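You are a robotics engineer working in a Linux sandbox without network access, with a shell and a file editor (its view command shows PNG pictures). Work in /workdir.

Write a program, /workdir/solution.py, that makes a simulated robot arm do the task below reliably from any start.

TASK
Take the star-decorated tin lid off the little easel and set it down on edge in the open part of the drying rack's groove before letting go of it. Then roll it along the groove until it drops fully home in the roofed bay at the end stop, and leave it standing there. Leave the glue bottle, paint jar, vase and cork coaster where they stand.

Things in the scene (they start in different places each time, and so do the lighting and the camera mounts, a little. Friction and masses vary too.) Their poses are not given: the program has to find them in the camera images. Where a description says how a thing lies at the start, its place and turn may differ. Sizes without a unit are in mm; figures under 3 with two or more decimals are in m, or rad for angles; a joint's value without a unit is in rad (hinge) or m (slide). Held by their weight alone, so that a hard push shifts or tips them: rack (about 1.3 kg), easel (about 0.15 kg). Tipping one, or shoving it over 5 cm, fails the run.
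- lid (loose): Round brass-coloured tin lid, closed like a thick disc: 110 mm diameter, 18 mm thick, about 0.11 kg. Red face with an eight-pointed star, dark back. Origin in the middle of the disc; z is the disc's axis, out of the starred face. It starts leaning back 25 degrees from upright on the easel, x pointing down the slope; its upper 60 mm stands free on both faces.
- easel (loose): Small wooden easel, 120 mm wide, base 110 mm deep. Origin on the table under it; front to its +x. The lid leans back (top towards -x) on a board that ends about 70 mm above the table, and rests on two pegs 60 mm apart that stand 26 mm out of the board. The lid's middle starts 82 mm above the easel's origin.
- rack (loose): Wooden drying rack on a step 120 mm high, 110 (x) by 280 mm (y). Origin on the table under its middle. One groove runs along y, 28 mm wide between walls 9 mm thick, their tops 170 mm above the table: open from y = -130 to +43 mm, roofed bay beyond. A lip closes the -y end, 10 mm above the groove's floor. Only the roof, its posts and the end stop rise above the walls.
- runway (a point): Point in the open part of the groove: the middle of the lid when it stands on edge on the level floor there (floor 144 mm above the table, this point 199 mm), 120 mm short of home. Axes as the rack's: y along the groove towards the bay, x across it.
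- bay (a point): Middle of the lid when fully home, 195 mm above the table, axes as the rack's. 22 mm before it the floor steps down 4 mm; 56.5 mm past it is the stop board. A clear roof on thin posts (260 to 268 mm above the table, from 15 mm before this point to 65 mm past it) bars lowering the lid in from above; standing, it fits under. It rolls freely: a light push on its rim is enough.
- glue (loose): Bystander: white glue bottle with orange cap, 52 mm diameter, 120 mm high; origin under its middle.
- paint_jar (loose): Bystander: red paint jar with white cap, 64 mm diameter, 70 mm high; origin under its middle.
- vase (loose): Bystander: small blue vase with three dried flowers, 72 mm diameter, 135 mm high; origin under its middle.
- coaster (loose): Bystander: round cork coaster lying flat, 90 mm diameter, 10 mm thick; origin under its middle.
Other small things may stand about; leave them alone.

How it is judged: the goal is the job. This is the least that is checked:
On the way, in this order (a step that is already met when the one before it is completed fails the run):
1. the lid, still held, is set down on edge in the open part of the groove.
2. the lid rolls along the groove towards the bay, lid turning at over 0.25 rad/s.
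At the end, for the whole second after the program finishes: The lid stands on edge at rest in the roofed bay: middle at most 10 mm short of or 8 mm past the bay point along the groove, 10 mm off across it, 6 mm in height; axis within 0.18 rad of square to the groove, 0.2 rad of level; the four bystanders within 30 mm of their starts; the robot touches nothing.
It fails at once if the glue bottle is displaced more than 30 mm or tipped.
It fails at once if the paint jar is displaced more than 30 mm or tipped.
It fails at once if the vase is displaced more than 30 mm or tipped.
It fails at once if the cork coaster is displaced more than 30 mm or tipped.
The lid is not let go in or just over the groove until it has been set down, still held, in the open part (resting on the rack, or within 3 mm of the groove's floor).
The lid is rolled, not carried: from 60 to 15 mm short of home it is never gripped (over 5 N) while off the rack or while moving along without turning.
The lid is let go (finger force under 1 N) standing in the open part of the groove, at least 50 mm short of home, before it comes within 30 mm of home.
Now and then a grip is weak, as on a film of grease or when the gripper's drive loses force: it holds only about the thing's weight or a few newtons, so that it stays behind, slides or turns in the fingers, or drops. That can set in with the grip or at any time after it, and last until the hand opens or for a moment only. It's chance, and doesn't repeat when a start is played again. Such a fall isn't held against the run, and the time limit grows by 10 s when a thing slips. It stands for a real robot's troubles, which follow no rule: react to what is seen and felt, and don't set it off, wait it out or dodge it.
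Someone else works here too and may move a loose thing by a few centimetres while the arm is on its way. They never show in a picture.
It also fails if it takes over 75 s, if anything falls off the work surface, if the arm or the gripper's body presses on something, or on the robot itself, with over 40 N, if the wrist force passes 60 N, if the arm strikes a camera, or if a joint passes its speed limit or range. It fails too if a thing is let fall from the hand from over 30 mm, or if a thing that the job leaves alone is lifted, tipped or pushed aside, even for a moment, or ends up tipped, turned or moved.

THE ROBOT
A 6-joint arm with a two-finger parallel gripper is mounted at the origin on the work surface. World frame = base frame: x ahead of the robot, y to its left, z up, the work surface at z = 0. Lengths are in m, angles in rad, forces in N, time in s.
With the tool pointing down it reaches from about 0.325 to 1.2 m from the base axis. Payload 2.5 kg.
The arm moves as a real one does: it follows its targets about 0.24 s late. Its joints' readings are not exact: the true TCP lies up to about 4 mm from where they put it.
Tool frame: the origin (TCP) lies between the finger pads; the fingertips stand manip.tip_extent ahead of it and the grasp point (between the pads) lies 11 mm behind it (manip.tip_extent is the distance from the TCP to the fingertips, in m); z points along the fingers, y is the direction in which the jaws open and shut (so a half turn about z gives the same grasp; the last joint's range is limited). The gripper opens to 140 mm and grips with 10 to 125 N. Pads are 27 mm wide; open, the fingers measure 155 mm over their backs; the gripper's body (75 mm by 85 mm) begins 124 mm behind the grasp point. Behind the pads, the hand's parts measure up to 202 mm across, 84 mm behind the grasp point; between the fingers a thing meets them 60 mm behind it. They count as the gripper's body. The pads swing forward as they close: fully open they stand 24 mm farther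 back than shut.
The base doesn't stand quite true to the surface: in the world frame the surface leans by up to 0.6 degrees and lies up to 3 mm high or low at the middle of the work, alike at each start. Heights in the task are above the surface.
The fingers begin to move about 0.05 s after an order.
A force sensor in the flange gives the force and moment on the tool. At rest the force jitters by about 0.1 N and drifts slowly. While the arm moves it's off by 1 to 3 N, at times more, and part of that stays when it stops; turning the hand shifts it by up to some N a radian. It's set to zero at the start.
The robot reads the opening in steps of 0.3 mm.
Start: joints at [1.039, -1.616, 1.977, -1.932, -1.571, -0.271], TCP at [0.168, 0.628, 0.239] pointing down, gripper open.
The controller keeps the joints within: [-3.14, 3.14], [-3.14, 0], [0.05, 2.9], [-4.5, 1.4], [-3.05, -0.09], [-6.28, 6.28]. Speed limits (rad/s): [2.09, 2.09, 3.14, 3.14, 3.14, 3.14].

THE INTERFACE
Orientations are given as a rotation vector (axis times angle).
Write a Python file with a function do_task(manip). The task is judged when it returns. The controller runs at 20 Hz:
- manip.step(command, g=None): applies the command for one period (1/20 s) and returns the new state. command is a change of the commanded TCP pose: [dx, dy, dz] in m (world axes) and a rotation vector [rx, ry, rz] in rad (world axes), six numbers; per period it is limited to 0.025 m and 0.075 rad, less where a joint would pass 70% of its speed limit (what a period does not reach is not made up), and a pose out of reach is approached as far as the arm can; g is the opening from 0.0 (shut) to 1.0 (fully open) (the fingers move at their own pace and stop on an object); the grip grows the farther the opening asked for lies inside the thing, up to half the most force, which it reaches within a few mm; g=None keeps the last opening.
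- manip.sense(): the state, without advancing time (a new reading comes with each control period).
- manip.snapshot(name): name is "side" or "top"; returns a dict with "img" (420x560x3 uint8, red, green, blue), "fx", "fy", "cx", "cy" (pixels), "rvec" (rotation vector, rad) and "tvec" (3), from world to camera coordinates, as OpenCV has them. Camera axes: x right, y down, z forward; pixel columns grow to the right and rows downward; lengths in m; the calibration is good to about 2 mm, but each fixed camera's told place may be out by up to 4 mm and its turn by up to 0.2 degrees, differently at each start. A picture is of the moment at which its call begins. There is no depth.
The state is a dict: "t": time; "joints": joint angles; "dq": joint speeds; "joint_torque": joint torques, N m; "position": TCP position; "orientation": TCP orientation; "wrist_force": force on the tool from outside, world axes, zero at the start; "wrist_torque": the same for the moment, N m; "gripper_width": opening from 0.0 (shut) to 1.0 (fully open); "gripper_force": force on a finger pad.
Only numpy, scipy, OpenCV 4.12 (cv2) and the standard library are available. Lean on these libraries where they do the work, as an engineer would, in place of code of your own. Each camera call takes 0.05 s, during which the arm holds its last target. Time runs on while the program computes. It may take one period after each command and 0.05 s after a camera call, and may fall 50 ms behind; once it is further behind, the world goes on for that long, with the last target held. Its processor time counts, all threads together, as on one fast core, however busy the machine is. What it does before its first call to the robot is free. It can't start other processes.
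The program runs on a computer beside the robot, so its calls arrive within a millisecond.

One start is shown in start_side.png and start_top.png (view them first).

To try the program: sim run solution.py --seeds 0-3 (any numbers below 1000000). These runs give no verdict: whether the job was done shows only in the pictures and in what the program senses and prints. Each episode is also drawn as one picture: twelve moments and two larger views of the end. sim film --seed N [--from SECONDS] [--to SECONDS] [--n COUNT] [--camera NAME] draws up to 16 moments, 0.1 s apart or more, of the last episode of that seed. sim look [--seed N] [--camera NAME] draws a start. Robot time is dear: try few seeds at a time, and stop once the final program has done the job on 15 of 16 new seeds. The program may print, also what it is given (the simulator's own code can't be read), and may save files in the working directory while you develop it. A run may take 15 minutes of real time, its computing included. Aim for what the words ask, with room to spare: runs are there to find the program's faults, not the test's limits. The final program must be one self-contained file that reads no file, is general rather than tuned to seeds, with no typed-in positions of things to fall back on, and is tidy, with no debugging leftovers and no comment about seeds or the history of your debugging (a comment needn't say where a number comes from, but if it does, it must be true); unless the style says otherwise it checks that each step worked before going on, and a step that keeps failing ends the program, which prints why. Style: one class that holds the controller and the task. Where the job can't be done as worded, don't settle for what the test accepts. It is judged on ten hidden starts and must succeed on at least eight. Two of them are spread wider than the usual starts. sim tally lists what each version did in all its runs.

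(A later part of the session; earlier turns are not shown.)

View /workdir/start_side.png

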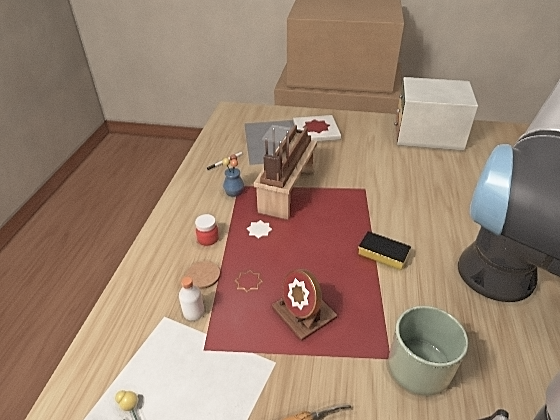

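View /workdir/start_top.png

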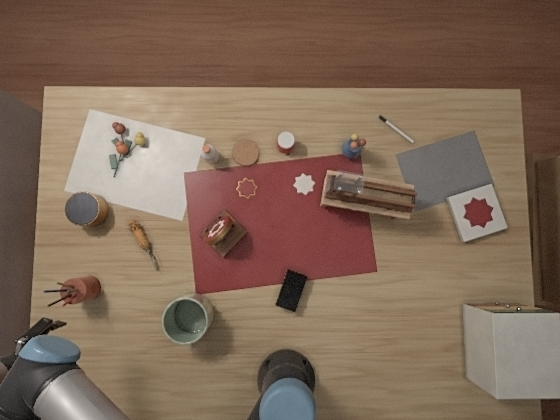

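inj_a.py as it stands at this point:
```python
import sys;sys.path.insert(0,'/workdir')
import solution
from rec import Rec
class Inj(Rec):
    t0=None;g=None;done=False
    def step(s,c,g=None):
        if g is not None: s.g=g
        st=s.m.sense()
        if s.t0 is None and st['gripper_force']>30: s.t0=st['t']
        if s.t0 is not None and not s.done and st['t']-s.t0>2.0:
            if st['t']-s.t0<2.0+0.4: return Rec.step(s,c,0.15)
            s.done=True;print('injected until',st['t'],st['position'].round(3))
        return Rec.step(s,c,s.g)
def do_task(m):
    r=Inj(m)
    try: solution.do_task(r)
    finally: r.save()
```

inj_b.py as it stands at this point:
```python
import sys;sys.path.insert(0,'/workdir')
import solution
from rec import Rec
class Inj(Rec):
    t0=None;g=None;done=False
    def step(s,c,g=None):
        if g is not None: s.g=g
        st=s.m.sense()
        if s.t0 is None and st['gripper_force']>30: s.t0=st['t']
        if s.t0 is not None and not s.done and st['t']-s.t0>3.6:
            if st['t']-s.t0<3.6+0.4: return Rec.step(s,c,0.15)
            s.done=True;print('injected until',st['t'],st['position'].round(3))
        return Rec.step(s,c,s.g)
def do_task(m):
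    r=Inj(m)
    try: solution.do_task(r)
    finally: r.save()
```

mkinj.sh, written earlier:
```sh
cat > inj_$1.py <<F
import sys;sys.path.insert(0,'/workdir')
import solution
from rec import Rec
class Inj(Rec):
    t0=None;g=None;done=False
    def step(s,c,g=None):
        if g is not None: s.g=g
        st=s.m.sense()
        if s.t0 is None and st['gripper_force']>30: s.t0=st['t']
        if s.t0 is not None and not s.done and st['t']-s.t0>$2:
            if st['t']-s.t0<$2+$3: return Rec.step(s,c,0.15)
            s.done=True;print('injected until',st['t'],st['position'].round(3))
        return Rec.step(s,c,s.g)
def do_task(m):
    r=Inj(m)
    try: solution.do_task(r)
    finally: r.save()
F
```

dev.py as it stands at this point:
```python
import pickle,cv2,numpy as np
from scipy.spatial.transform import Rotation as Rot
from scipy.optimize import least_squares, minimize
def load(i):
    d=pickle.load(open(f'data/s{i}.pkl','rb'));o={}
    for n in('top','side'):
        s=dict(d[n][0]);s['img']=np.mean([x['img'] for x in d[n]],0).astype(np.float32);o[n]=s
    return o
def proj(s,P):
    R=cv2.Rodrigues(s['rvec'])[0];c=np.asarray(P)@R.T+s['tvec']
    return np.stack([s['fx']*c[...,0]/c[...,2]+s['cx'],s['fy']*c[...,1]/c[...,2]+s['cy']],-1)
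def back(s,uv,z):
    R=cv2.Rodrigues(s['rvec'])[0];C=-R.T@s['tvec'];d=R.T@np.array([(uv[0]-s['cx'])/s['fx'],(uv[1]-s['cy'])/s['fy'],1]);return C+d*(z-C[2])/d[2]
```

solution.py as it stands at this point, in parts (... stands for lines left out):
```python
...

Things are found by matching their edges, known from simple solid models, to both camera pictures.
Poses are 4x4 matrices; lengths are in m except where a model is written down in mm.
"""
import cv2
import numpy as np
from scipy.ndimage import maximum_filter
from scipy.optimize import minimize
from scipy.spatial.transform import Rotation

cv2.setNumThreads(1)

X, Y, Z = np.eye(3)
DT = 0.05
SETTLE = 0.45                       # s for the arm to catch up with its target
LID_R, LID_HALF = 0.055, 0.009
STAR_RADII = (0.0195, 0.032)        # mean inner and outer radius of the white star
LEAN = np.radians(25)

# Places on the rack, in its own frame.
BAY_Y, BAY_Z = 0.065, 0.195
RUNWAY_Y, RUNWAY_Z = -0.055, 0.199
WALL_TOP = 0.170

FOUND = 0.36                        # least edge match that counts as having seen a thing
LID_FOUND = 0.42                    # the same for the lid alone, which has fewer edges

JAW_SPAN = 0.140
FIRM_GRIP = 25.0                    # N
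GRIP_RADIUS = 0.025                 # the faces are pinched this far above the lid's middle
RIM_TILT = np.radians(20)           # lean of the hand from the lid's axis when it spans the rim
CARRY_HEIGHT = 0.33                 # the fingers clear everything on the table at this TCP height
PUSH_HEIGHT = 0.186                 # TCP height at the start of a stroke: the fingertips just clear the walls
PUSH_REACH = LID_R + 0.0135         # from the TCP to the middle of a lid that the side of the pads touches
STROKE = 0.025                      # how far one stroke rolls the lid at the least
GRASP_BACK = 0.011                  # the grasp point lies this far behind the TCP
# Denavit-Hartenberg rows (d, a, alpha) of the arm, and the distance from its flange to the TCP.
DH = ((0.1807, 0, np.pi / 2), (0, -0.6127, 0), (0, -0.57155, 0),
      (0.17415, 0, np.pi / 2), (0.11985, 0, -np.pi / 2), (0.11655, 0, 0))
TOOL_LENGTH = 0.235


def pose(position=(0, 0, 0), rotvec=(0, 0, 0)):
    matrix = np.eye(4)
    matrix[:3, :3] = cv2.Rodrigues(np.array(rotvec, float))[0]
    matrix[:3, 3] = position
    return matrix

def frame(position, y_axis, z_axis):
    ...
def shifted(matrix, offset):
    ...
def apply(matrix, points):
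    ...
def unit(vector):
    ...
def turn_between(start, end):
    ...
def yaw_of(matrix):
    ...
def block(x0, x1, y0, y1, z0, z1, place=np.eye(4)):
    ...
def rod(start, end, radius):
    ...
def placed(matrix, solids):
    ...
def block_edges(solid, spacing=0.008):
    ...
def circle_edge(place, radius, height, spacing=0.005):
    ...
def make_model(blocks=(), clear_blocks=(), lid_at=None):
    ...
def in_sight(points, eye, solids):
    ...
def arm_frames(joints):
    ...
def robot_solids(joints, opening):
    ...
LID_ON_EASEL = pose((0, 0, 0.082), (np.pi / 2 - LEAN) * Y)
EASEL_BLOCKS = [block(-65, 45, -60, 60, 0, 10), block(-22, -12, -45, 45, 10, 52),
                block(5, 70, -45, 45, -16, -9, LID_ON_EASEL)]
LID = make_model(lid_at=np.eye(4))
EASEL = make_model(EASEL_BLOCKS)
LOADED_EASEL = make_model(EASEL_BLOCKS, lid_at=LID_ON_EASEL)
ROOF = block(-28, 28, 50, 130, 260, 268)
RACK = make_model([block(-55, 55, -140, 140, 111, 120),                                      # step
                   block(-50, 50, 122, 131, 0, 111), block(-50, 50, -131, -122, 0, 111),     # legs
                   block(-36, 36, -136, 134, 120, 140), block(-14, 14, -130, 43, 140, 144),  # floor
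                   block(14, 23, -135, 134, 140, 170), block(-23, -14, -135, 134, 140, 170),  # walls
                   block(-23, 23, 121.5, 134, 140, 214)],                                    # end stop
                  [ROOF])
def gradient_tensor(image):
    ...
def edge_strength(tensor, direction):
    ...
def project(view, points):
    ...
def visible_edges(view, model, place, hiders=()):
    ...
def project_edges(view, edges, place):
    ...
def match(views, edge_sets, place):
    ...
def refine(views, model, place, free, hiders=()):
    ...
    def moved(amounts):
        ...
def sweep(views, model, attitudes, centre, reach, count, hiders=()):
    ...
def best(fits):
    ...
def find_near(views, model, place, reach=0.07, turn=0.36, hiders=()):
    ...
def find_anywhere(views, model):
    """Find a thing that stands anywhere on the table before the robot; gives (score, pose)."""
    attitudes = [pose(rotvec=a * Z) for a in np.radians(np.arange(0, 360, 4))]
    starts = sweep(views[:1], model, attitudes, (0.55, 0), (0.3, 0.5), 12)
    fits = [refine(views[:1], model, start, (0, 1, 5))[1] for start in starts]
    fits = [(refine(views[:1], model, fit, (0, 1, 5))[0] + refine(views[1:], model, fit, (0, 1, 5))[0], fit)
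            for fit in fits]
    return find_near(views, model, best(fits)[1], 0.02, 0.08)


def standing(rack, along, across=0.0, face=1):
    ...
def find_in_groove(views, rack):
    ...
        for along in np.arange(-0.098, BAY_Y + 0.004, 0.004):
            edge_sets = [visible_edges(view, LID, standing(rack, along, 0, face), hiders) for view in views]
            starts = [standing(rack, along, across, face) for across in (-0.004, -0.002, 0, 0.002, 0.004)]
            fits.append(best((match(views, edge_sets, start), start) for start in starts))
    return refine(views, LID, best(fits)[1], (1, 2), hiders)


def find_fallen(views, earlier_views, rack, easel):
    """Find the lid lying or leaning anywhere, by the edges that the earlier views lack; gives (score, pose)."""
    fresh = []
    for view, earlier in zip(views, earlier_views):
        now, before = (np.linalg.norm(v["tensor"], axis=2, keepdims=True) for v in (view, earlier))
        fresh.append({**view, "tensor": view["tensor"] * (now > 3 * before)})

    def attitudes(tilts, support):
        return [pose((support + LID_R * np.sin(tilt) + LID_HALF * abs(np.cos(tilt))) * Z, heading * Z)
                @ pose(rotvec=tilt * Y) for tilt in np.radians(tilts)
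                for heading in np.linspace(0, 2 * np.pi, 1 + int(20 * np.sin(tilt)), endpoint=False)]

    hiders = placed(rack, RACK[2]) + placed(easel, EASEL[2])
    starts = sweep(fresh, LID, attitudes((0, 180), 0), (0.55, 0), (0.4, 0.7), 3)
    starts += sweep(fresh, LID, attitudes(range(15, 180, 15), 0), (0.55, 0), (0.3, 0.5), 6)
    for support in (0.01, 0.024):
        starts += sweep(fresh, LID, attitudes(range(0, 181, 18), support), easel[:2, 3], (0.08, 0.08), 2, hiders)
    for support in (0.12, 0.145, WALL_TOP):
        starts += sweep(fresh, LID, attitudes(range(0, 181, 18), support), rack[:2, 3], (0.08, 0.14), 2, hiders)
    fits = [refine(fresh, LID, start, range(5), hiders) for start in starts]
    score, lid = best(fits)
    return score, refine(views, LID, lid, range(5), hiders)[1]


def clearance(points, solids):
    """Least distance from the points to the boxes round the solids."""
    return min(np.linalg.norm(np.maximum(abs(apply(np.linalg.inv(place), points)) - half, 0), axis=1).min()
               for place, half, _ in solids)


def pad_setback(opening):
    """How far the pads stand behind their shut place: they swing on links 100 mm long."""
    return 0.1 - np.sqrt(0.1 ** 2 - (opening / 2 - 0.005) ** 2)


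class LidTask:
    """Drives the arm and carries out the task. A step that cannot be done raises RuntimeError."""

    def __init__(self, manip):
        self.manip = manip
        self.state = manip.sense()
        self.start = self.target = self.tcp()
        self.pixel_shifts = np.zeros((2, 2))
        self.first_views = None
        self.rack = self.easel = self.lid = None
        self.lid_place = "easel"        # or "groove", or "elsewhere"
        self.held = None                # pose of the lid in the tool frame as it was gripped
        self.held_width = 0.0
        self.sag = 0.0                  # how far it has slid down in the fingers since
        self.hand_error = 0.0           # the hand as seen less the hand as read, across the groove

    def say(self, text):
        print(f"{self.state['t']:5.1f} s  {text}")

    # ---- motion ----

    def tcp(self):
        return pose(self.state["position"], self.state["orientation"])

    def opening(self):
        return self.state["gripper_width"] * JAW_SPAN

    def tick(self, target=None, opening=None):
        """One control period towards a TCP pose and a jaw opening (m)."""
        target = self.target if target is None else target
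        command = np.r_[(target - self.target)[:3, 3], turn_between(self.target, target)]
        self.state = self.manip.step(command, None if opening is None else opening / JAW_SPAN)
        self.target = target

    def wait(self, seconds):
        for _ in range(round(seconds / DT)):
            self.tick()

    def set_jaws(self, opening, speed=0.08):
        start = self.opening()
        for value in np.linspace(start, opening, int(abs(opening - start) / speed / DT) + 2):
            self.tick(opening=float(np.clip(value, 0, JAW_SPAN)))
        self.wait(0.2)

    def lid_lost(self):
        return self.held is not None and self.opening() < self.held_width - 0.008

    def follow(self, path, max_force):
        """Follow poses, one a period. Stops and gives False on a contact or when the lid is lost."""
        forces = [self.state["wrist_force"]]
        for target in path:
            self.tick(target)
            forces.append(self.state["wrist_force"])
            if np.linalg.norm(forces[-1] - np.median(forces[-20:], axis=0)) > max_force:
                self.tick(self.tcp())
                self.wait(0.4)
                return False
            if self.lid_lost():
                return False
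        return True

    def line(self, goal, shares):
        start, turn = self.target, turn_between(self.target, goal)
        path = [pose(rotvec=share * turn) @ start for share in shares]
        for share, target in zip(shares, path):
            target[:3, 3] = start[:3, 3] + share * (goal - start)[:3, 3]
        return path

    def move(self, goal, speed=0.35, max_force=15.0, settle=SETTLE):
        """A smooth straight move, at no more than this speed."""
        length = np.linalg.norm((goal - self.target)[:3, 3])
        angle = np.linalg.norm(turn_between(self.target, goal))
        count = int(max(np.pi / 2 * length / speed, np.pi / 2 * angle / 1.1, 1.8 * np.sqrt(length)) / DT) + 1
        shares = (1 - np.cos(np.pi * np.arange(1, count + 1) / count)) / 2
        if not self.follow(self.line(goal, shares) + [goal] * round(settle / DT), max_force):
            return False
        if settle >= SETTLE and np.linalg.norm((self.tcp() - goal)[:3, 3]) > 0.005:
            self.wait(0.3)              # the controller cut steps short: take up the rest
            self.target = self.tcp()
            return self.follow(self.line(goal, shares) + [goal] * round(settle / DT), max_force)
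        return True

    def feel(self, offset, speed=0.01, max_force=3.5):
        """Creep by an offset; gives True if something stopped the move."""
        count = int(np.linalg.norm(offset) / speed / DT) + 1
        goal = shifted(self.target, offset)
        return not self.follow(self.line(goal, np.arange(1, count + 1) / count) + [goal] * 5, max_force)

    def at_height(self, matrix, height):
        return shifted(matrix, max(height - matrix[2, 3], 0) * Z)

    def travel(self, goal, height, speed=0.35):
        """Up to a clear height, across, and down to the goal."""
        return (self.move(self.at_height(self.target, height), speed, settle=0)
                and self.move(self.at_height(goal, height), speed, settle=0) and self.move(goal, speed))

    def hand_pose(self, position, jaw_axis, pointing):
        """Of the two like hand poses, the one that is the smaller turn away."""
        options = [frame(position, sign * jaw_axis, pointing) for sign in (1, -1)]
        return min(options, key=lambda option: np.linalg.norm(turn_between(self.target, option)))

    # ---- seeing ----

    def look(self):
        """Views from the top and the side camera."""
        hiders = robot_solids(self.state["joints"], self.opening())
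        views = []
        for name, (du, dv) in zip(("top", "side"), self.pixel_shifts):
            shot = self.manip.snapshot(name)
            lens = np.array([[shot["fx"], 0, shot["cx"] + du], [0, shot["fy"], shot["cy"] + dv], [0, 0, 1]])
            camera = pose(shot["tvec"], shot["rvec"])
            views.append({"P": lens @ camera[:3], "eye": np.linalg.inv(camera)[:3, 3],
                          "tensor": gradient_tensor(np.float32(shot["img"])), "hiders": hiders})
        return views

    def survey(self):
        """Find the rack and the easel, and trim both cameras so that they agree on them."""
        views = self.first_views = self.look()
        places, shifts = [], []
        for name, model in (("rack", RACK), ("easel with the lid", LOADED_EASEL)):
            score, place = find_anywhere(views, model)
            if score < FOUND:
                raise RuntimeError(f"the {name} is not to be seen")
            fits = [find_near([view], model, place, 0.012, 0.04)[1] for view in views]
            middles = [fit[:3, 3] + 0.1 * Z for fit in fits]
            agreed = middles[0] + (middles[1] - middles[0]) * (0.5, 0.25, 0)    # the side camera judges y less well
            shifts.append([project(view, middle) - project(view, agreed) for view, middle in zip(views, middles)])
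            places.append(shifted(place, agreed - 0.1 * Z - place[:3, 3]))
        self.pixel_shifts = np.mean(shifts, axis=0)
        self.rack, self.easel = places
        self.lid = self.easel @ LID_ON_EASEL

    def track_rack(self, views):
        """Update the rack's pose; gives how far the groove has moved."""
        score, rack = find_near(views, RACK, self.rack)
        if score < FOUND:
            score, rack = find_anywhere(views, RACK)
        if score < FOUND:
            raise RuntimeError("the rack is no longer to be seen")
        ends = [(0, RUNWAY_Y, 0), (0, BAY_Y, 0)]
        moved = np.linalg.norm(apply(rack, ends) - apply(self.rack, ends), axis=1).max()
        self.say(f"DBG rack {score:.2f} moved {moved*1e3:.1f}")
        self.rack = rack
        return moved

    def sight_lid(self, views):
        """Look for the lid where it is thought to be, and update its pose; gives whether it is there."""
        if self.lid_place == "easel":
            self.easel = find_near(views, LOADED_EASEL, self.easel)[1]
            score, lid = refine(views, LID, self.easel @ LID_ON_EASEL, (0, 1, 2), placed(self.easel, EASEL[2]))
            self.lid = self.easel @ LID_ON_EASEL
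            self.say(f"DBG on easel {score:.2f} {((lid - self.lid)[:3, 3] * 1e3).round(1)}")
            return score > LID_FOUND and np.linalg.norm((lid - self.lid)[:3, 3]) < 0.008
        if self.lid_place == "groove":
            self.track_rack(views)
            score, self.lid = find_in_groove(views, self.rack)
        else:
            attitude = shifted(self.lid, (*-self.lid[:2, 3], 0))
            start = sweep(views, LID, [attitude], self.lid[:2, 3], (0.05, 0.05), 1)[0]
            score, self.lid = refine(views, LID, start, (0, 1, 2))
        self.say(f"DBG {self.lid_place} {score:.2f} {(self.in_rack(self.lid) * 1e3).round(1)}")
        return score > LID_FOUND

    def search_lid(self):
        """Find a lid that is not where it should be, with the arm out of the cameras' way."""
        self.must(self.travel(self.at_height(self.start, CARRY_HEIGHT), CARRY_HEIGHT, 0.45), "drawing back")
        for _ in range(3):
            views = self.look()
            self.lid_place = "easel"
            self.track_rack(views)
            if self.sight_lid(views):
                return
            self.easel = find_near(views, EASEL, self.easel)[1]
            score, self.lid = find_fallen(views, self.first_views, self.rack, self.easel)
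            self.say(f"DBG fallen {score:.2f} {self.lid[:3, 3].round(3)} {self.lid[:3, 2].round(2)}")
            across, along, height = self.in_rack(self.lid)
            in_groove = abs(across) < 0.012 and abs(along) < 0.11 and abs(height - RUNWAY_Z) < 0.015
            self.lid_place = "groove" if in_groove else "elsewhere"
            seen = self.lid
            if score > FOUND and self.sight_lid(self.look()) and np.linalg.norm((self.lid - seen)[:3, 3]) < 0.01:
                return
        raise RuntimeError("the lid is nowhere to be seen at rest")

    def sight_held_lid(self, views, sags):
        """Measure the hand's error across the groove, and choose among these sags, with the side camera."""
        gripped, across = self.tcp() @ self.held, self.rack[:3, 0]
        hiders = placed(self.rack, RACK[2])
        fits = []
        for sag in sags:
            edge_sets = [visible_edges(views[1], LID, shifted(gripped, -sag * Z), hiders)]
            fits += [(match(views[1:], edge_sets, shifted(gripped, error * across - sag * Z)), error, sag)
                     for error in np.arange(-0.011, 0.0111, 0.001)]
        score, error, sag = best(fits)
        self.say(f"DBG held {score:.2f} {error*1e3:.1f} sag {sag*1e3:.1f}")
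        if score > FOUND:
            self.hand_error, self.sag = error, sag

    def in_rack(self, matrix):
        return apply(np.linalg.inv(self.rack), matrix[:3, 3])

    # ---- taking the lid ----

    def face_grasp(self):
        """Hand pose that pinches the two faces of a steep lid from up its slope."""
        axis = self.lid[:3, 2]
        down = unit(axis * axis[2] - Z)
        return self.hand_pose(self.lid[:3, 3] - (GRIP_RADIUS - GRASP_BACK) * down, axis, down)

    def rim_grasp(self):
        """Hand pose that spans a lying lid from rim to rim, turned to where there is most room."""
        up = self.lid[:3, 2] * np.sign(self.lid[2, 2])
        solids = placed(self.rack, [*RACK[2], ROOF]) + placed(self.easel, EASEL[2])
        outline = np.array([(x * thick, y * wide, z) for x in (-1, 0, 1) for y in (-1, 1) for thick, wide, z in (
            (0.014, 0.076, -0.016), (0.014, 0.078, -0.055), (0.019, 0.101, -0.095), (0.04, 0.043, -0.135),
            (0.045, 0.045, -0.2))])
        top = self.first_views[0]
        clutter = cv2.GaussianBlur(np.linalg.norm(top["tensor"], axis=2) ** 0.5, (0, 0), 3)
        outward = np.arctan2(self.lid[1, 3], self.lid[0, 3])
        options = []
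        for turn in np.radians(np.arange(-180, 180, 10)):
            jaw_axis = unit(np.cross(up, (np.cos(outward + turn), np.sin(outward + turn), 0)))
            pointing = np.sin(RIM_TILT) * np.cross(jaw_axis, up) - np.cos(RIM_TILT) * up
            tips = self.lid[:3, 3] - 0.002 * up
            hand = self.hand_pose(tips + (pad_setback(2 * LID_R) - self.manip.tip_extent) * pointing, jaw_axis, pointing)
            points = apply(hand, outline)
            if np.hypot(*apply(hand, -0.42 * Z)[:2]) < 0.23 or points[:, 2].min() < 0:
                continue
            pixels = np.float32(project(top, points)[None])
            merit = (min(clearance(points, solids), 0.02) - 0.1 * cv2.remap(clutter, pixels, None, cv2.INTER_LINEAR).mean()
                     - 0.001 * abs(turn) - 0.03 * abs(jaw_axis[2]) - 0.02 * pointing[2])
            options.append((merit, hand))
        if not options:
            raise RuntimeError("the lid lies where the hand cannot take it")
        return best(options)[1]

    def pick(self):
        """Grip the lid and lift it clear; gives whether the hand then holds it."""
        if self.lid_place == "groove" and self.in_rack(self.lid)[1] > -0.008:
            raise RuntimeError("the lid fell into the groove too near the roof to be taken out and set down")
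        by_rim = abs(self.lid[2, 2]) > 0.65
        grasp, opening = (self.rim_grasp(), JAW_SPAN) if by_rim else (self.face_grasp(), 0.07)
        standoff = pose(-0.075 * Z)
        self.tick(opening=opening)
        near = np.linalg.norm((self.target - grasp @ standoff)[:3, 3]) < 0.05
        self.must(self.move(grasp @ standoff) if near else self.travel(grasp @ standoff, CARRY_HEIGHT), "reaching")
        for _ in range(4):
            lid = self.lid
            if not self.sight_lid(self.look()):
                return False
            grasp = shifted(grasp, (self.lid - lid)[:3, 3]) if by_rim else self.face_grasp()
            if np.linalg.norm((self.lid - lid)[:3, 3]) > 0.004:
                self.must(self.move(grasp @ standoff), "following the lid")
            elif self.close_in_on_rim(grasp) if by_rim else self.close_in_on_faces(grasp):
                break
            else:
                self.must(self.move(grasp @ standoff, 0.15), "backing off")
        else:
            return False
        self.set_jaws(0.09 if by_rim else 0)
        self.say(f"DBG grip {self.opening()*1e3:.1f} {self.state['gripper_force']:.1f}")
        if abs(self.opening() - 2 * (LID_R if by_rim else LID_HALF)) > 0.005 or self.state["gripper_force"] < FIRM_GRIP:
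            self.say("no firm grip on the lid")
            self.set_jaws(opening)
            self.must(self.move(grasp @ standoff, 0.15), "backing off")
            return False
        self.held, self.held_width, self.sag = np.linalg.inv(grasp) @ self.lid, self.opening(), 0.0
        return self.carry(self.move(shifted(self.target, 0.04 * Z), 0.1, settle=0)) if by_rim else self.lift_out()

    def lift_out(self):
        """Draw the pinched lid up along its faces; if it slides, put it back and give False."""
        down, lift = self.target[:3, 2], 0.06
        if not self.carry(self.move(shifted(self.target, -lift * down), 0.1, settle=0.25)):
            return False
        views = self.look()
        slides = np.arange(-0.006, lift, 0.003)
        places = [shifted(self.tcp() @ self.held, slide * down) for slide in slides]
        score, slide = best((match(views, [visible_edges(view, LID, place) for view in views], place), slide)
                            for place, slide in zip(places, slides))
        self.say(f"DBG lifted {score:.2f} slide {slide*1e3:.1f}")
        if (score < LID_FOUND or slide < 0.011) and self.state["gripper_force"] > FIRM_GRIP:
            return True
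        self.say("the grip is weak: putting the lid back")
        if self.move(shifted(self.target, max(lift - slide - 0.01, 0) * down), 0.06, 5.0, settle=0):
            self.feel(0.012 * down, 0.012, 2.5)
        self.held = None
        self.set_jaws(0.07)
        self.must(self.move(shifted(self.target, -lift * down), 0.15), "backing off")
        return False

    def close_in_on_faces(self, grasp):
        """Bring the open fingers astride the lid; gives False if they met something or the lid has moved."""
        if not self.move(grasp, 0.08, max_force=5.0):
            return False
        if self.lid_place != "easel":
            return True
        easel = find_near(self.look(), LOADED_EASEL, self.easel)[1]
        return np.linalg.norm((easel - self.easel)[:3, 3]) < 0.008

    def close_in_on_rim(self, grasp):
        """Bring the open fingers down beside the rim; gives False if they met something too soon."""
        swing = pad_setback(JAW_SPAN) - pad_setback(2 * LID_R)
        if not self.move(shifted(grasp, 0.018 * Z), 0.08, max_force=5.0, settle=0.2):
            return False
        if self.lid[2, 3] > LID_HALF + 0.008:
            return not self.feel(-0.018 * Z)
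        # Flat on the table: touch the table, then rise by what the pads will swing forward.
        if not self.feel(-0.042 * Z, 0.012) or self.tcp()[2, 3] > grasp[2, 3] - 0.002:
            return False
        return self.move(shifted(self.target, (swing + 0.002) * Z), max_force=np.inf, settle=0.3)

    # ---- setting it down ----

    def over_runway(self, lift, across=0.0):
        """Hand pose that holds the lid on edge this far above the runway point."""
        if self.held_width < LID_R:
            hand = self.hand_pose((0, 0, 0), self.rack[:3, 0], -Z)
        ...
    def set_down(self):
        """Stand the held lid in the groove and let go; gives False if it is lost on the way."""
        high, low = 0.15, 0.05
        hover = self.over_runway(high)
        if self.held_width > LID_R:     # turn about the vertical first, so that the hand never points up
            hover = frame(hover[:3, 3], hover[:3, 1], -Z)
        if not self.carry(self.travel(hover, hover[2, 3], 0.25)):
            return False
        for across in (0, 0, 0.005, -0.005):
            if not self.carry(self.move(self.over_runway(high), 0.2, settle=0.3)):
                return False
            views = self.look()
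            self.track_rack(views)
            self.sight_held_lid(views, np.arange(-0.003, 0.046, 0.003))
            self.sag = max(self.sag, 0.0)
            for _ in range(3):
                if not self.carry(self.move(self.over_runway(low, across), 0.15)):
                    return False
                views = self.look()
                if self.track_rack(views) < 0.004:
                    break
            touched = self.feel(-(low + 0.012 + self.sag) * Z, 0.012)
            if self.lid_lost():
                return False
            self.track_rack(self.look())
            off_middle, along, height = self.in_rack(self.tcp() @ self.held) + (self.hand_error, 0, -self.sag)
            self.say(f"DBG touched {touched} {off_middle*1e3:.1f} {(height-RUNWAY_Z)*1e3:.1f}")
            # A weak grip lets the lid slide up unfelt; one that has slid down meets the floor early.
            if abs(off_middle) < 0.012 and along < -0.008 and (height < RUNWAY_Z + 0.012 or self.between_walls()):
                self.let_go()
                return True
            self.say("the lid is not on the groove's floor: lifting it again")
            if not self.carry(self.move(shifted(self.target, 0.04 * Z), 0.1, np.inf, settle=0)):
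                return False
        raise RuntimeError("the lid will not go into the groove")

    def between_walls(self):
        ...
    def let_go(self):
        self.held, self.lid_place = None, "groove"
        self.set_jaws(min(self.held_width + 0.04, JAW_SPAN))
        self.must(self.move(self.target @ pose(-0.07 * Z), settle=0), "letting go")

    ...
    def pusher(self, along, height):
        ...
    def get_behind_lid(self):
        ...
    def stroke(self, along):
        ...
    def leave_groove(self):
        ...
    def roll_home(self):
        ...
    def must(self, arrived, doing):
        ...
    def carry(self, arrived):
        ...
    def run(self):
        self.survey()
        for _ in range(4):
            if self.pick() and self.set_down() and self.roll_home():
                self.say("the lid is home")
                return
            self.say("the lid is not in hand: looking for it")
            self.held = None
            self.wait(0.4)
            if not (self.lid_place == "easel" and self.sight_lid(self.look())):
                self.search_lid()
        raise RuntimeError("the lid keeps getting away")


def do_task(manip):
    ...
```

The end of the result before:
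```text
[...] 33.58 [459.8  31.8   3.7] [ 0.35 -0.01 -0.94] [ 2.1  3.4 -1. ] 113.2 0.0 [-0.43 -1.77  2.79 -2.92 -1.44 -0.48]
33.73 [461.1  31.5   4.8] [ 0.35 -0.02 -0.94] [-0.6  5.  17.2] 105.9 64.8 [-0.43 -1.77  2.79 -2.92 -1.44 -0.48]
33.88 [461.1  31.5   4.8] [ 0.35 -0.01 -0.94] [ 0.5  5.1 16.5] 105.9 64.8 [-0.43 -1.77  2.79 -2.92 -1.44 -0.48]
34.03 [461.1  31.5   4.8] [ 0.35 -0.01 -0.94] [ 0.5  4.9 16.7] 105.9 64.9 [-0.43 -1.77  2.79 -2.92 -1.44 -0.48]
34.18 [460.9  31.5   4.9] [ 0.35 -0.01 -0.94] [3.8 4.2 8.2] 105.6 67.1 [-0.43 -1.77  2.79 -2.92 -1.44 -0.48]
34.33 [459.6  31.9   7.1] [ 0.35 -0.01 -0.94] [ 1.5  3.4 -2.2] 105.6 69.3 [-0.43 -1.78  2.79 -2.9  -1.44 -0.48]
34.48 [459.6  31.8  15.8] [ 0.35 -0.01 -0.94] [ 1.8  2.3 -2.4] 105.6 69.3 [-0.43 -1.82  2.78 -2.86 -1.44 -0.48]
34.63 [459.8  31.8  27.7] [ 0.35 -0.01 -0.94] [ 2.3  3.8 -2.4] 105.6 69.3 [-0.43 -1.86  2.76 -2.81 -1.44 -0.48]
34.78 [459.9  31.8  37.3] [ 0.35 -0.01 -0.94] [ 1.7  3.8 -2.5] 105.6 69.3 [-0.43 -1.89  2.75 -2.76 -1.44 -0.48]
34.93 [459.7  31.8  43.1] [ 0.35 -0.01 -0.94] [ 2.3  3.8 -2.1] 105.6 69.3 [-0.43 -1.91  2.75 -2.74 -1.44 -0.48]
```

```bash
cd /workdir; python3 - <<'E'
s=open('body.py').read()
def rep(a,b):
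    global s
    assert s.count(a)==1,a
    s=s.replace(a,b)
def between(a,b,new):
    global s
    i=s.index(a);j=s.index(b,i);s=s[:i]+new+s[j:]
between('def find_fallen','def clearance','''def fresh_edges(views, earlier_views):
    """The views with only those edges that the earlier views lack."""
    def size(view):
        return np.linalg.norm(view["tensor"], axis=2, keepdims=True)

    return [{**view, "tensor": view["tensor"] * (size(view) > 3 * size(earlier))}
            for view, earlier in zip(views, earlier_views)]


def resting(tilts, support):
    """Attitudes of the lid at these tilts (degrees), facing every way, on a support of this height."""
    return [pose((support + LID_R * np.sin(tilt) + LID_HALF * abs(np.cos(tilt))) * Z, heading * Z)
            @ pose(rotvec=tilt * Y) for tilt in np.radians(tilts)
            for heading in np.linspace(0, 2 * np.pi, 1 + int(20 * np.sin(tilt)), endpoint=False)]


def find_fallen(views, earlier_views, rack, easel, thorough):
    """Find the lid lying on the table or, if thorough, leaning on anything too; gives (score, pose)."""
    fresh = fresh_edges(views, earlier_views)
    unhidden = [{**view, "hiders": []} for view in fresh]
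    hiders = placed(rack, RACK[2]) + placed(easel, EASEL[2])
    starts = sweep(unhidden, LID, resting((0, 180), 0), TABLE_MIDDLE, (0.4, 0.7), 3)
    if thorough:
        starts += sweep(unhidden, LID, resting(range(15, 180, 15), 0), TABLE_MIDDLE, (0.3, 0.5), 6)
        for thing, reach, supports in ((easel, (0.08, 0.08), (0.01, 0.024)), (rack, (0.08, 0.14), (0.12, 0.145, 0.17))):
            for support in supports:
                starts += sweep(unhidden, LID, resting(range(0, 181, 18), support), thing[:2, 3], reach, 2, hiders)
    score, lid = best(refine(fresh, LID, start, range(5), hiders) for start in starts)
    lid = refine(views, LID, lid, range(5), hiders)[1]
    if lid[2, 3] < LID_HALF + 0.005 and abs(lid[2, 2]) > np.cos(0.1):
        lid = frame(lid[:3, 3], Y, np.sign(lid[2, 2]) * Z)
    return score, lid


''')
between('def pad_setback','class LidTask','''def within_reach(hand, joints):
    """Whether the arm, coming from these joint angles, can take this hand pose without folding onto itself."""
    def miss(angles):
        tcp = arm_frames(angles)[-1]
        return np.r_[(tcp - hand)[:3, 3], 0.3 * turn_between(hand, tcp)]

    result = least_squares(miss, np.clip(joints, *SAFE_JOINTS), bounds=SAFE_JOINTS, max_nfev=25)
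    return np.linalg.norm(result.fun) < 0.001


''')
between('    def line(','    def move(','''    def line(self, goal, shares):
        """Poses on the way to the goal; a long way bends round the base so as not to pass close to it."""
        start, turn = self.target, turn_between(self.target, goal)
        places = start[:3, 3] + np.outer(shares, (goal - start)[:3, 3])
        if np.linalg.norm((goal - start)[:2, 3]) > 0.2:
            radii = np.interp(shares, (0, 1), (np.hypot(*start[:2, 3]), np.hypot(*goal[:2, 3])))
            places[:, :2] = unit(places[:, :2]) * radii[:, None]
        return [pose(place, share * turn) @ shifted(start, -start[:3, 3]) for place, share in zip(places, shares)]

''')
rep('"""A smooth straight move, at no more than this speed."""','"""A smooth move at about this top speed; gives whether it arrived."""')
between('    def search_lid','    def sight_held_lid','''    def sight_fallen_lid(self, thorough):
        """Look for the lid on the easel, then all over; gives whether it was seen twice in the same place."""
        views = self.look()
        self.lid_place = "easel"
        if self.sight_lid(views):
            return True
        self.track_rack(views)
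        self.easel = find_near(views, EASEL, self.easel)[1]
        score, self.lid = find_fallen(views, self.first_views, self.rack, self.easel, thorough)
        self.say(f"DBG fallen {score:.2f} {self.lid[:3, 3].round(3)} {self.lid[:3, 2].round(2)}")
        across, along, height = self.in_rack(self.lid)
        in_groove = abs(across) < 0.012 and abs(along) < 0.11 and abs(height - RUNWAY_Z) < 0.015
        self.lid_place = "groove" if in_groove else "elsewhere"
        seen = self.lid
        return (score > (FOUND if thorough else PLAINLY_FOUND) and self.sight_lid(self.look())
                and np.linalg.norm((self.lid - seen)[:3, 3]) < 0.01)

    def search_lid(self):
        """Find the lid again, if need be with the arm out of the cameras' way."""
        self.wait(1.0)
        if self.sight_fallen_lid(thorough=False):
            return
        self.must(self.travel(self.at_height(self.start, CARRY_HEIGHT), CARRY_HEIGHT, 0.45), "drawing back")
        if not any(self.sight_fallen_lid(thorough) for thorough in (False, True, True)):
            raise RuntimeError("the lid is nowhere to be seen at rest")

''')
rep("np.arange(-0.011, 0.0111, 0.001)","np.arange(-0.012, 0.0121, 0.001)")
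rep("self.hand_error, self.sag = error, sag","self.hand_error, self.sag = error, sag if sag > 0.011 else 0.0     # less is within the camera's error")
rep("            self.sag = max(self.sag, 0.0)\n","")
rep("(pad_setback(2 * LID_R) - self.manip.tip_extent)","(RIM_SETBACK - self.manip.tip_extent)")
rep("            if np.hypot(*apply(hand, -0.42 * Z)[:2]) < 0.23 or points[:, 2].min() < 0:\n                continue\n","            if points[:, 2].min() < 0:\n                continue\n")
rep('''        if not options:
            raise RuntimeError("the lid lies where the hand cannot take it")
        return best(options)[1]
''','''        for _, hand in sorted(options, key=lambda option: -option[0]):
            if within_reach(hand, self.state["joints"]):
                return hand
        raise RuntimeError("the lid lies where the hand cannot take it")
''')
rep("self.move(shifted(self.target, 0.04 * Z), 0.1, settle=0)) if by_rim","self.move(shifted(self.target, 0.04 * Z), 0.1, 35.0, 0)) if by_rim")
between("        swing = pad_setback","    # ---- setting it down",'''        if self.lid[2, 3] > LID_HALF + 0.005:
            return self.move(shifted(grasp, 0.018 * Z), 0.08, 5.0, settle=0.2) and not self.feel(-0.018 * Z)
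        # Flat on the table: touch the table, then rise by what the pads will swing forward.
        swing = OPEN_SETBACK - RIM_SETBACK
        low = shifted(grasp, (LID_HALF - self.lid[2, 3]) * Z)
        if not (self.move(shifted(low, 0.012 * Z), 0.08, 5.0, settle=0) and self.move(shifted(low, -0.003 * Z), 0.025, 5.0, 0.2)
                and self.feel(-0.026 * Z, 0.008)):
            return False
        return self.move(shifted(self.target, (swing + 0.001) * Z), max_force=np.inf, settle=0.3)

''')
between("        slides = np.arange","        self.say(f\"DBG lifted",'''        fits = []
        for slide in np.arange(-0.006, lift, 0.003):
            lid = shifted(self.tcp() @ self.held, slide * down)
            edge_sets = [visible_edges(view, LID, lid) for view in views]
            fits += [(match(views, edge_sets, lid @ pose(aside * Z)), slide) for aside in np.arange(-0.008, 0.009, 0.002)]
        score, slide = best(fits)
''')
rep("slide < 0.011","slide < 0.014")
rep('''        self.set_jaws(min(self.held_width + 0.04, JAW_SPAN))
''','''        if self.held_width > LID_R:     # a lid held by the rim is not centred, so it told little about the hand
            self.hand_error = 0.0
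        self.set_jaws(min(self.held_width + 0.04, JAW_SPAN))
''')
between('            self.say("the lid is not in hand','        raise RuntimeError("the lid keeps','''            self.say("the lid is not in hand: looking for it")
            dropped, self.held = self.held is not None, None
            if dropped or self.lid_place == "groove" or not self.sight_lid(self.look()):
                self.search_lid()
''')
open('body.py','w').write(s)
h=open('head.py').read()
h=h.replace("import minimize","import least_squares, minimize").replace('''which has fewer edges
''','''which has fewer edges
PLAINLY_FOUND = 0.55                # so good a match that no other place need be tried
TABLE_MIDDLE = (0.55, 0.0)          # middle of the area that is searched
''').replace("attitudes, (0.55, 0), (0.3","attitudes, TABLE_MIDDLE, (0.3").replace('''JAW_SPAN = 0.140
''','''JAW_SPAN = 0.140
OPEN_SETBACK, RIM_SETBACK = 0.024, 0.009    # the pads behind their shut place: fully open, and spanning the lid
''').replace('''TOOL_LENGTH = 0.235
''','''TOOL_LENGTH = 0.235
SAFE_JOINTS = ((-3.0, -3.0, 0.3, -4.3, -2.8, -6.2), (3.0, -0.1, 2.78, 1.2, -0.3, 6.2))
''').replace("WALL_TOP = 0.170\n","")
open('head.py','w').write(h)
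E
cat head.py body.py > solution.py; sh mkinj.sh c 4.8 0.4; sh mkinj.sh d 9.5 0.4;  sim run inj_a.py --seeds 10; sim run inj_b.py --seeds 12; sim run inj_c.py --seeds 14,15; sim run inj_d.py --seeds 16
```

```text
seed 10: ran (57.9 s, 5.0 s of it while the program computed)
  peaks (forces smoothed over 0.04 s; joint_speed as a share of its limit): {'wrist_N': 22.31, 'joint_speed': 0.61}
  printed:
      8.0 s  DBG on easel 0.58 [-0.   0.4  0.4]
     11.6 s  DBG grip 16.9 61.2
     12.8 s  DBG lifted 0.61 slide 0.0
    injected until 13.65 [ 0.439 -0.13   0.22 ]
     13.8 s  the lid is not in hand: looking for it
     14.8 s  DBG on easel 0.30 [ 1.9 -2.3 -6.6]
     14.8 s  DBG rack 0.53 moved 1.8
     14.8 s  DBG fallen 0.61 [ 0.363 -0.174  0.015] [-0.1   0.02  0.99]
     14.8 s  DBG elsewhere 0.67 [ -53.6 -340.1   18.1]
     19.9 s  DBG elsewhere 0.67 [ -53.9 -338.6   19. ]
     24.4 s  DBG grip 105.2 63.9
     31.2 s  DBG rack 0.51 moved 0.4
     31.2 s  DBG held 0.53 -6.0 sag -3.0
     33.1 s  DBG rack 0.51 moved 0.7
     38.6 s  DBG rack 0.51 moved 0.7
     38.6 s  DBG touched True -0.6 -4.2
     43.4 s  DBG rack 0.51 moved 0.3
     43.4 s  DBG groove 0.60 [  1.9 -55.2 199. ]
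     51.2 s  DBG rack 0.50 moved 0.7
     56.3 s  DBG rack 0.52 moved 1.5
     56.3 s  DBG stop True 63.4
     56.3 s  the lid is home
    log 102cd
seed 10 drawn, picture: /workdir/pics/film_25_10.png
1 run
seed 12: ran (64.37 s, 5.02 s of it while the program computed)
  peaks (forces smoothed over 0.04 s; joint_speed as a share of its limit): {'wrist_N': 37.05, 'joint_speed': 0.5}
  printed:
      6.7 s  DBG on easel 0.70 [ 0.6 -1.2 -3.2]
     10.2 s  DBG grip 16.6 60.6
     11.3 s  DBG lifted 0.67 slide 3.0
    injected until 13.8 [0.525 0.235 0.363]
     13.9 s  the lid is not in hand: looking for it
     14.9 s  DBG on easel 0.38 [ 1.3 -6.4 -9.2]
     14.9 s  DBG rack 0.59 moved 2.7
     14.9 s  DBG fallen 0.77 [0.387 0.102 0.011] [-0. -0. -1.]
     14.9 s  DBG elsewhere 0.76 [-85.4 228.3  10.8]
     18.4 s  DBG elsewhere 0.75 [-88.9 215.9   2.1]
     19.2 s  DBG elsewhere 0.82 [-86.  228.1  10.7]
     20.0 s  DBG elsewhere 0.75 [-89.9 220.9   8.3]
     20.7 s  DBG elsewhere 0.82 [-86.1 227.9  10.5]
     21.5 s  the lid is not in hand: looking for it
     21.5 s  DBG elsewhere 0.76 [-88.9 215.7   1.9]
     22.5 s  DBG elsewhere 0.82 [-86.1 228.1  10.7]
     23.3 s  DBG elsewhere 0.81 [-85.6 225.7   7.7]
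     29.8 s  DBG grip 105.9 60.9
     38.1 s  DBG rack 0.58 moved 0.5
     38.1 s  DBG held 0.62 -2.0 sag 0.0
     40.0 s  DBG rack 0.59 moved 0.0
     45.1 s  DBG rack 0.58 moved 1.3
     45.1 s  DBG touched True -0.7 0.7
     49.9 s  DBG rack 0.57 moved 1.0
     49.9 s  DBG groove 0.51 [  1.5 -54.7 199. ]
     57.8 s  DBG rack 0.58 moved 1.0
     62.7 s  DBG rack 0.57 moved 1.4
     62.7 s  DBG stop True 62.0
     62.7 s  the lid is home
    log e4a15
seed 12 drawn, picture: /workdir/pics/film_26_12.png
1 run
seed 14: stopped at 75.00 s: out of time (75.0 s, 16.57 s of it while the program computed)
  peaks (forces smoothed over 0.04 s; joint_speed as a share of its limit): {'wrist_N': 3.25, 'joint_speed': 0.37}
  printed:
      6.2 s  DBG on easel 0.58 [ 0.8  0.2 -1. ]
      9.7 s  DBG grip 16.6 61.2
     10.9 s  DBG lifted 0.59 slide 0.0
    injected until 14.5917 [ 0.617 -0.101  0.363]
     14.7 s  the lid is not in hand: looking for it
     15.7 s  DBG on easel 0.34 [ 9.6 -1.6 -3.7]
     15.7 s  DBG rack 0.56 moved 0.9
     15.7 s  DBG fallen 0.16 [ 0.451 -0.205  0.023] [ 0.03 -0.01 -1.  ]
     20.9 s  DBG on easel 0.35 [ 8.5 -0.3 -4. ]
     20.9 s  DBG rack 0.59 moved 0.3
     20.9 s  DBG fallen 0.55 [ 0.674 -0.286  0.007] [0. 0. 1.]
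     20.9 s  DBG on easel 0.37 [ 9.3 -1.9 -7.6]
     20.9 s  DBG rack 0.59 moved 0.5
     20.9 s  DBG fallen 0.58 [ 0.669 -0.283  0.02 ] [ 0.12 -0.25  0.96]
     20.9 s  DBG elsewhere 0.43 [  26.1 -216.6   21.1]
     33.7 s  DBG elsewhere 0.33 [  26.3 -215.7   20.6]
     33.7 s  the lid is not in hand: looking for it
     33.7 s  DBG elsewhere 0.33 [  26.2 -214.9   21.4]
     34.9 s  DBG on easel 0.36 [ 8.8 -0.4 -5.5]
     34.9 s  DBG rack 0.59 moved 0.8
     34.9 s  DBG fallen 0.32 [ 0.863 -0.375  0.03 ] [ 0.21 -0.18 -0.96]
     41.4 s  DBG on easel 0.35 [ 9.  -1.3 -2.6]
     41.4 s  DBG rack 0.59 moved 0.3
     41.4 s  DBG fallen 0.54 [ 0.673 -0.286  0.008] [0. 0. 1.]
     41.4 s  DBG on easel 0.36 [ 8.1  0.5 -4. ]
     41.4 s  DBG rack 0.59 moved 0.1
     41.4 s  DBG fallen 0.59 [ 0.668 -0.283  0.021] [-0.13  0.23 -0.96]
     41.4 s  DBG elsewhere 0.45 [  25.8 -217.    20.7]
     53.1 s  DBG elsewhere 0.40 [  26.  -217.    20.9]
     53.1 s  the lid is not in hand: looking for it
     53.1 s  DBG elsewhere 0.33 [   3.7 -224.2   20.4]
     54.3 s  DBG on easel 0.36 [ 9.  -0.7 -6.9]
     54.3 s  DBG rack 0.59 moved 0.5
     54.3 s  DBG fallen 0.15 [ 0.728 -0.401  0.01 ] [-0. -0. -1.]
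     60.9 s  DBG on easel 0.36 [ 8.9 -2.3 -8.3]
     60.9 s  DBG rack 0.59 moved 0.6
     60.9 s  DBG fallen 0.54 [ 0.674 -0.286  0.005] [0. 0. 1.]
     60.9 s  DBG on easel 0.36 [ 9.  -1.9 -7.5]
     60.9 s  DBG rack 0.59 moved 0.3
     60.9 s  DBG fallen 0.59 [ 0.669 -0.282  0.022] [ 0.13 -0.22  0.97]
     60.9 s  DBG elsewhere 0.44 [  26.1 -215.7   22.1]
     74.7 s  DBG elsewhere 0.28 [  26.  -233.7    7.9]
     74.7 s  the lid is not in hand: looking for it
     74.7 s  DBG elsewhere 0.28 [  26.2 -234.2    8.1]
    log 114b2
seed 15: ran (70.99 s, 4.64 s of it while the program computed)
  peaks (forces smoothed over 0.04 s; joint_speed as a share of its limit): {'wrist_N': 19.41, 'joint_speed': 0.51}
  printed:
      8.4 s  DBG on easel 0.62 [0.  0.7 0.2]
     12.0 s  DBG grip 16.9 60.6
     13.2 s  DBG lifted 0.58 slide -6.0
    injected until 16.8333 [0.454 0.122 0.363]
     17.0 s  the lid is not in hand: looking for it
     18.0 s  DBG on easel 0.33 [-5.9  6.4  1. ]
     18.0 s  DBG rack 0.57 moved 2.2
     18.0 s  DBG fallen 0.73 [0.654 0.075 0.011] [-0. -0. -1.]
     18.0 s  DBG elsewhere 0.74 [204.7 -48.4  11.9]
     22.6 s  DBG elsewhere 0.71 [205.  -48.7  10.4]
     29.1 s  DBG grip 104.9 65.3
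     29.1 s  no firm grip on the lid
     31.1 s  the lid is not in hand: looking for it
     31.1 s  DBG elsewhere 0.75 [206.5 -46.   10.7]
     32.0 s  DBG elsewhere 0.74 [206.5 -46.   10.5]
     38.5 s  DBG grip 105.2 65.3
     45.0 s  DBG rack 0.53 moved 0.6
     45.0 s  DBG held 0.51 -4.0 sag 12.0
     46.6 s  DBG rack 0.51 moved 0.3
     52.1 s  DBG rack 0.52 moved 0.6
     52.1 s  DBG touched True -1.2 -5.5
     56.8 s  DBG rack 0.53 moved 0.5
     56.8 s  DBG groove 0.63 [ -2.3 -51.5 199. ]
     64.4 s  DBG rack 0.53 moved 1.3
     69.3 s  DBG rack 0.56 moved 0.6
     69.3 s  DBG stop True 63.9
     69.3 s  the lid is home
    log 6e06c
seed 14 drawn, picture: /workdir/pics/film_28_14.png
seed 15 drawn, picture: /workdir/pics/film_28_15.png
2 run
seed 16: ran (44.55 s, 4.35 s of it while the program computed)
  peaks (forces smoothed over 0.04 s; joint_speed as a share of its limit): {'wrist_N': 11.9, 'joint_speed': 0.5}; upsets: ['rack was moved 20 mm at 19.0 s']
  printed:
      6.5 s  DBG on easel 0.70 [ 0.   0.4 -1.5]
     10.1 s  DBG grip 16.6 60.9
     11.3 s  DBG lifted 0.64 slide 3.0
     17.5 s  DBG rack 0.56 moved 2.8
     17.5 s  DBG held 0.65 1.0 sag 3.0
     19.3 s  DBG rack 0.56 moved 20.8
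    injected until 19.6417 [ 0.601 -0.356  0.263]
     20.3 s  DBG rack 0.57 moved 0.6
     23.5 s  DBG rack 0.58 moved 0.5
     23.5 s  DBG touched True 1.0 24.2
     29.6 s  DBG rack 0.56 moved 0.3
     29.6 s  DBG groove 0.50 [  1.4 -55.8 199. ]
     37.5 s  DBG rack 0.57 moved 0.8
     43.0 s  DBG rack 0.57 moved 2.8
     43.0 s  DBG stop True 65.8
     43.0 s  the lid is home
    log 52387
seed 16 drawn, picture: /workdir/pics/film_29_16.png
1 run
```

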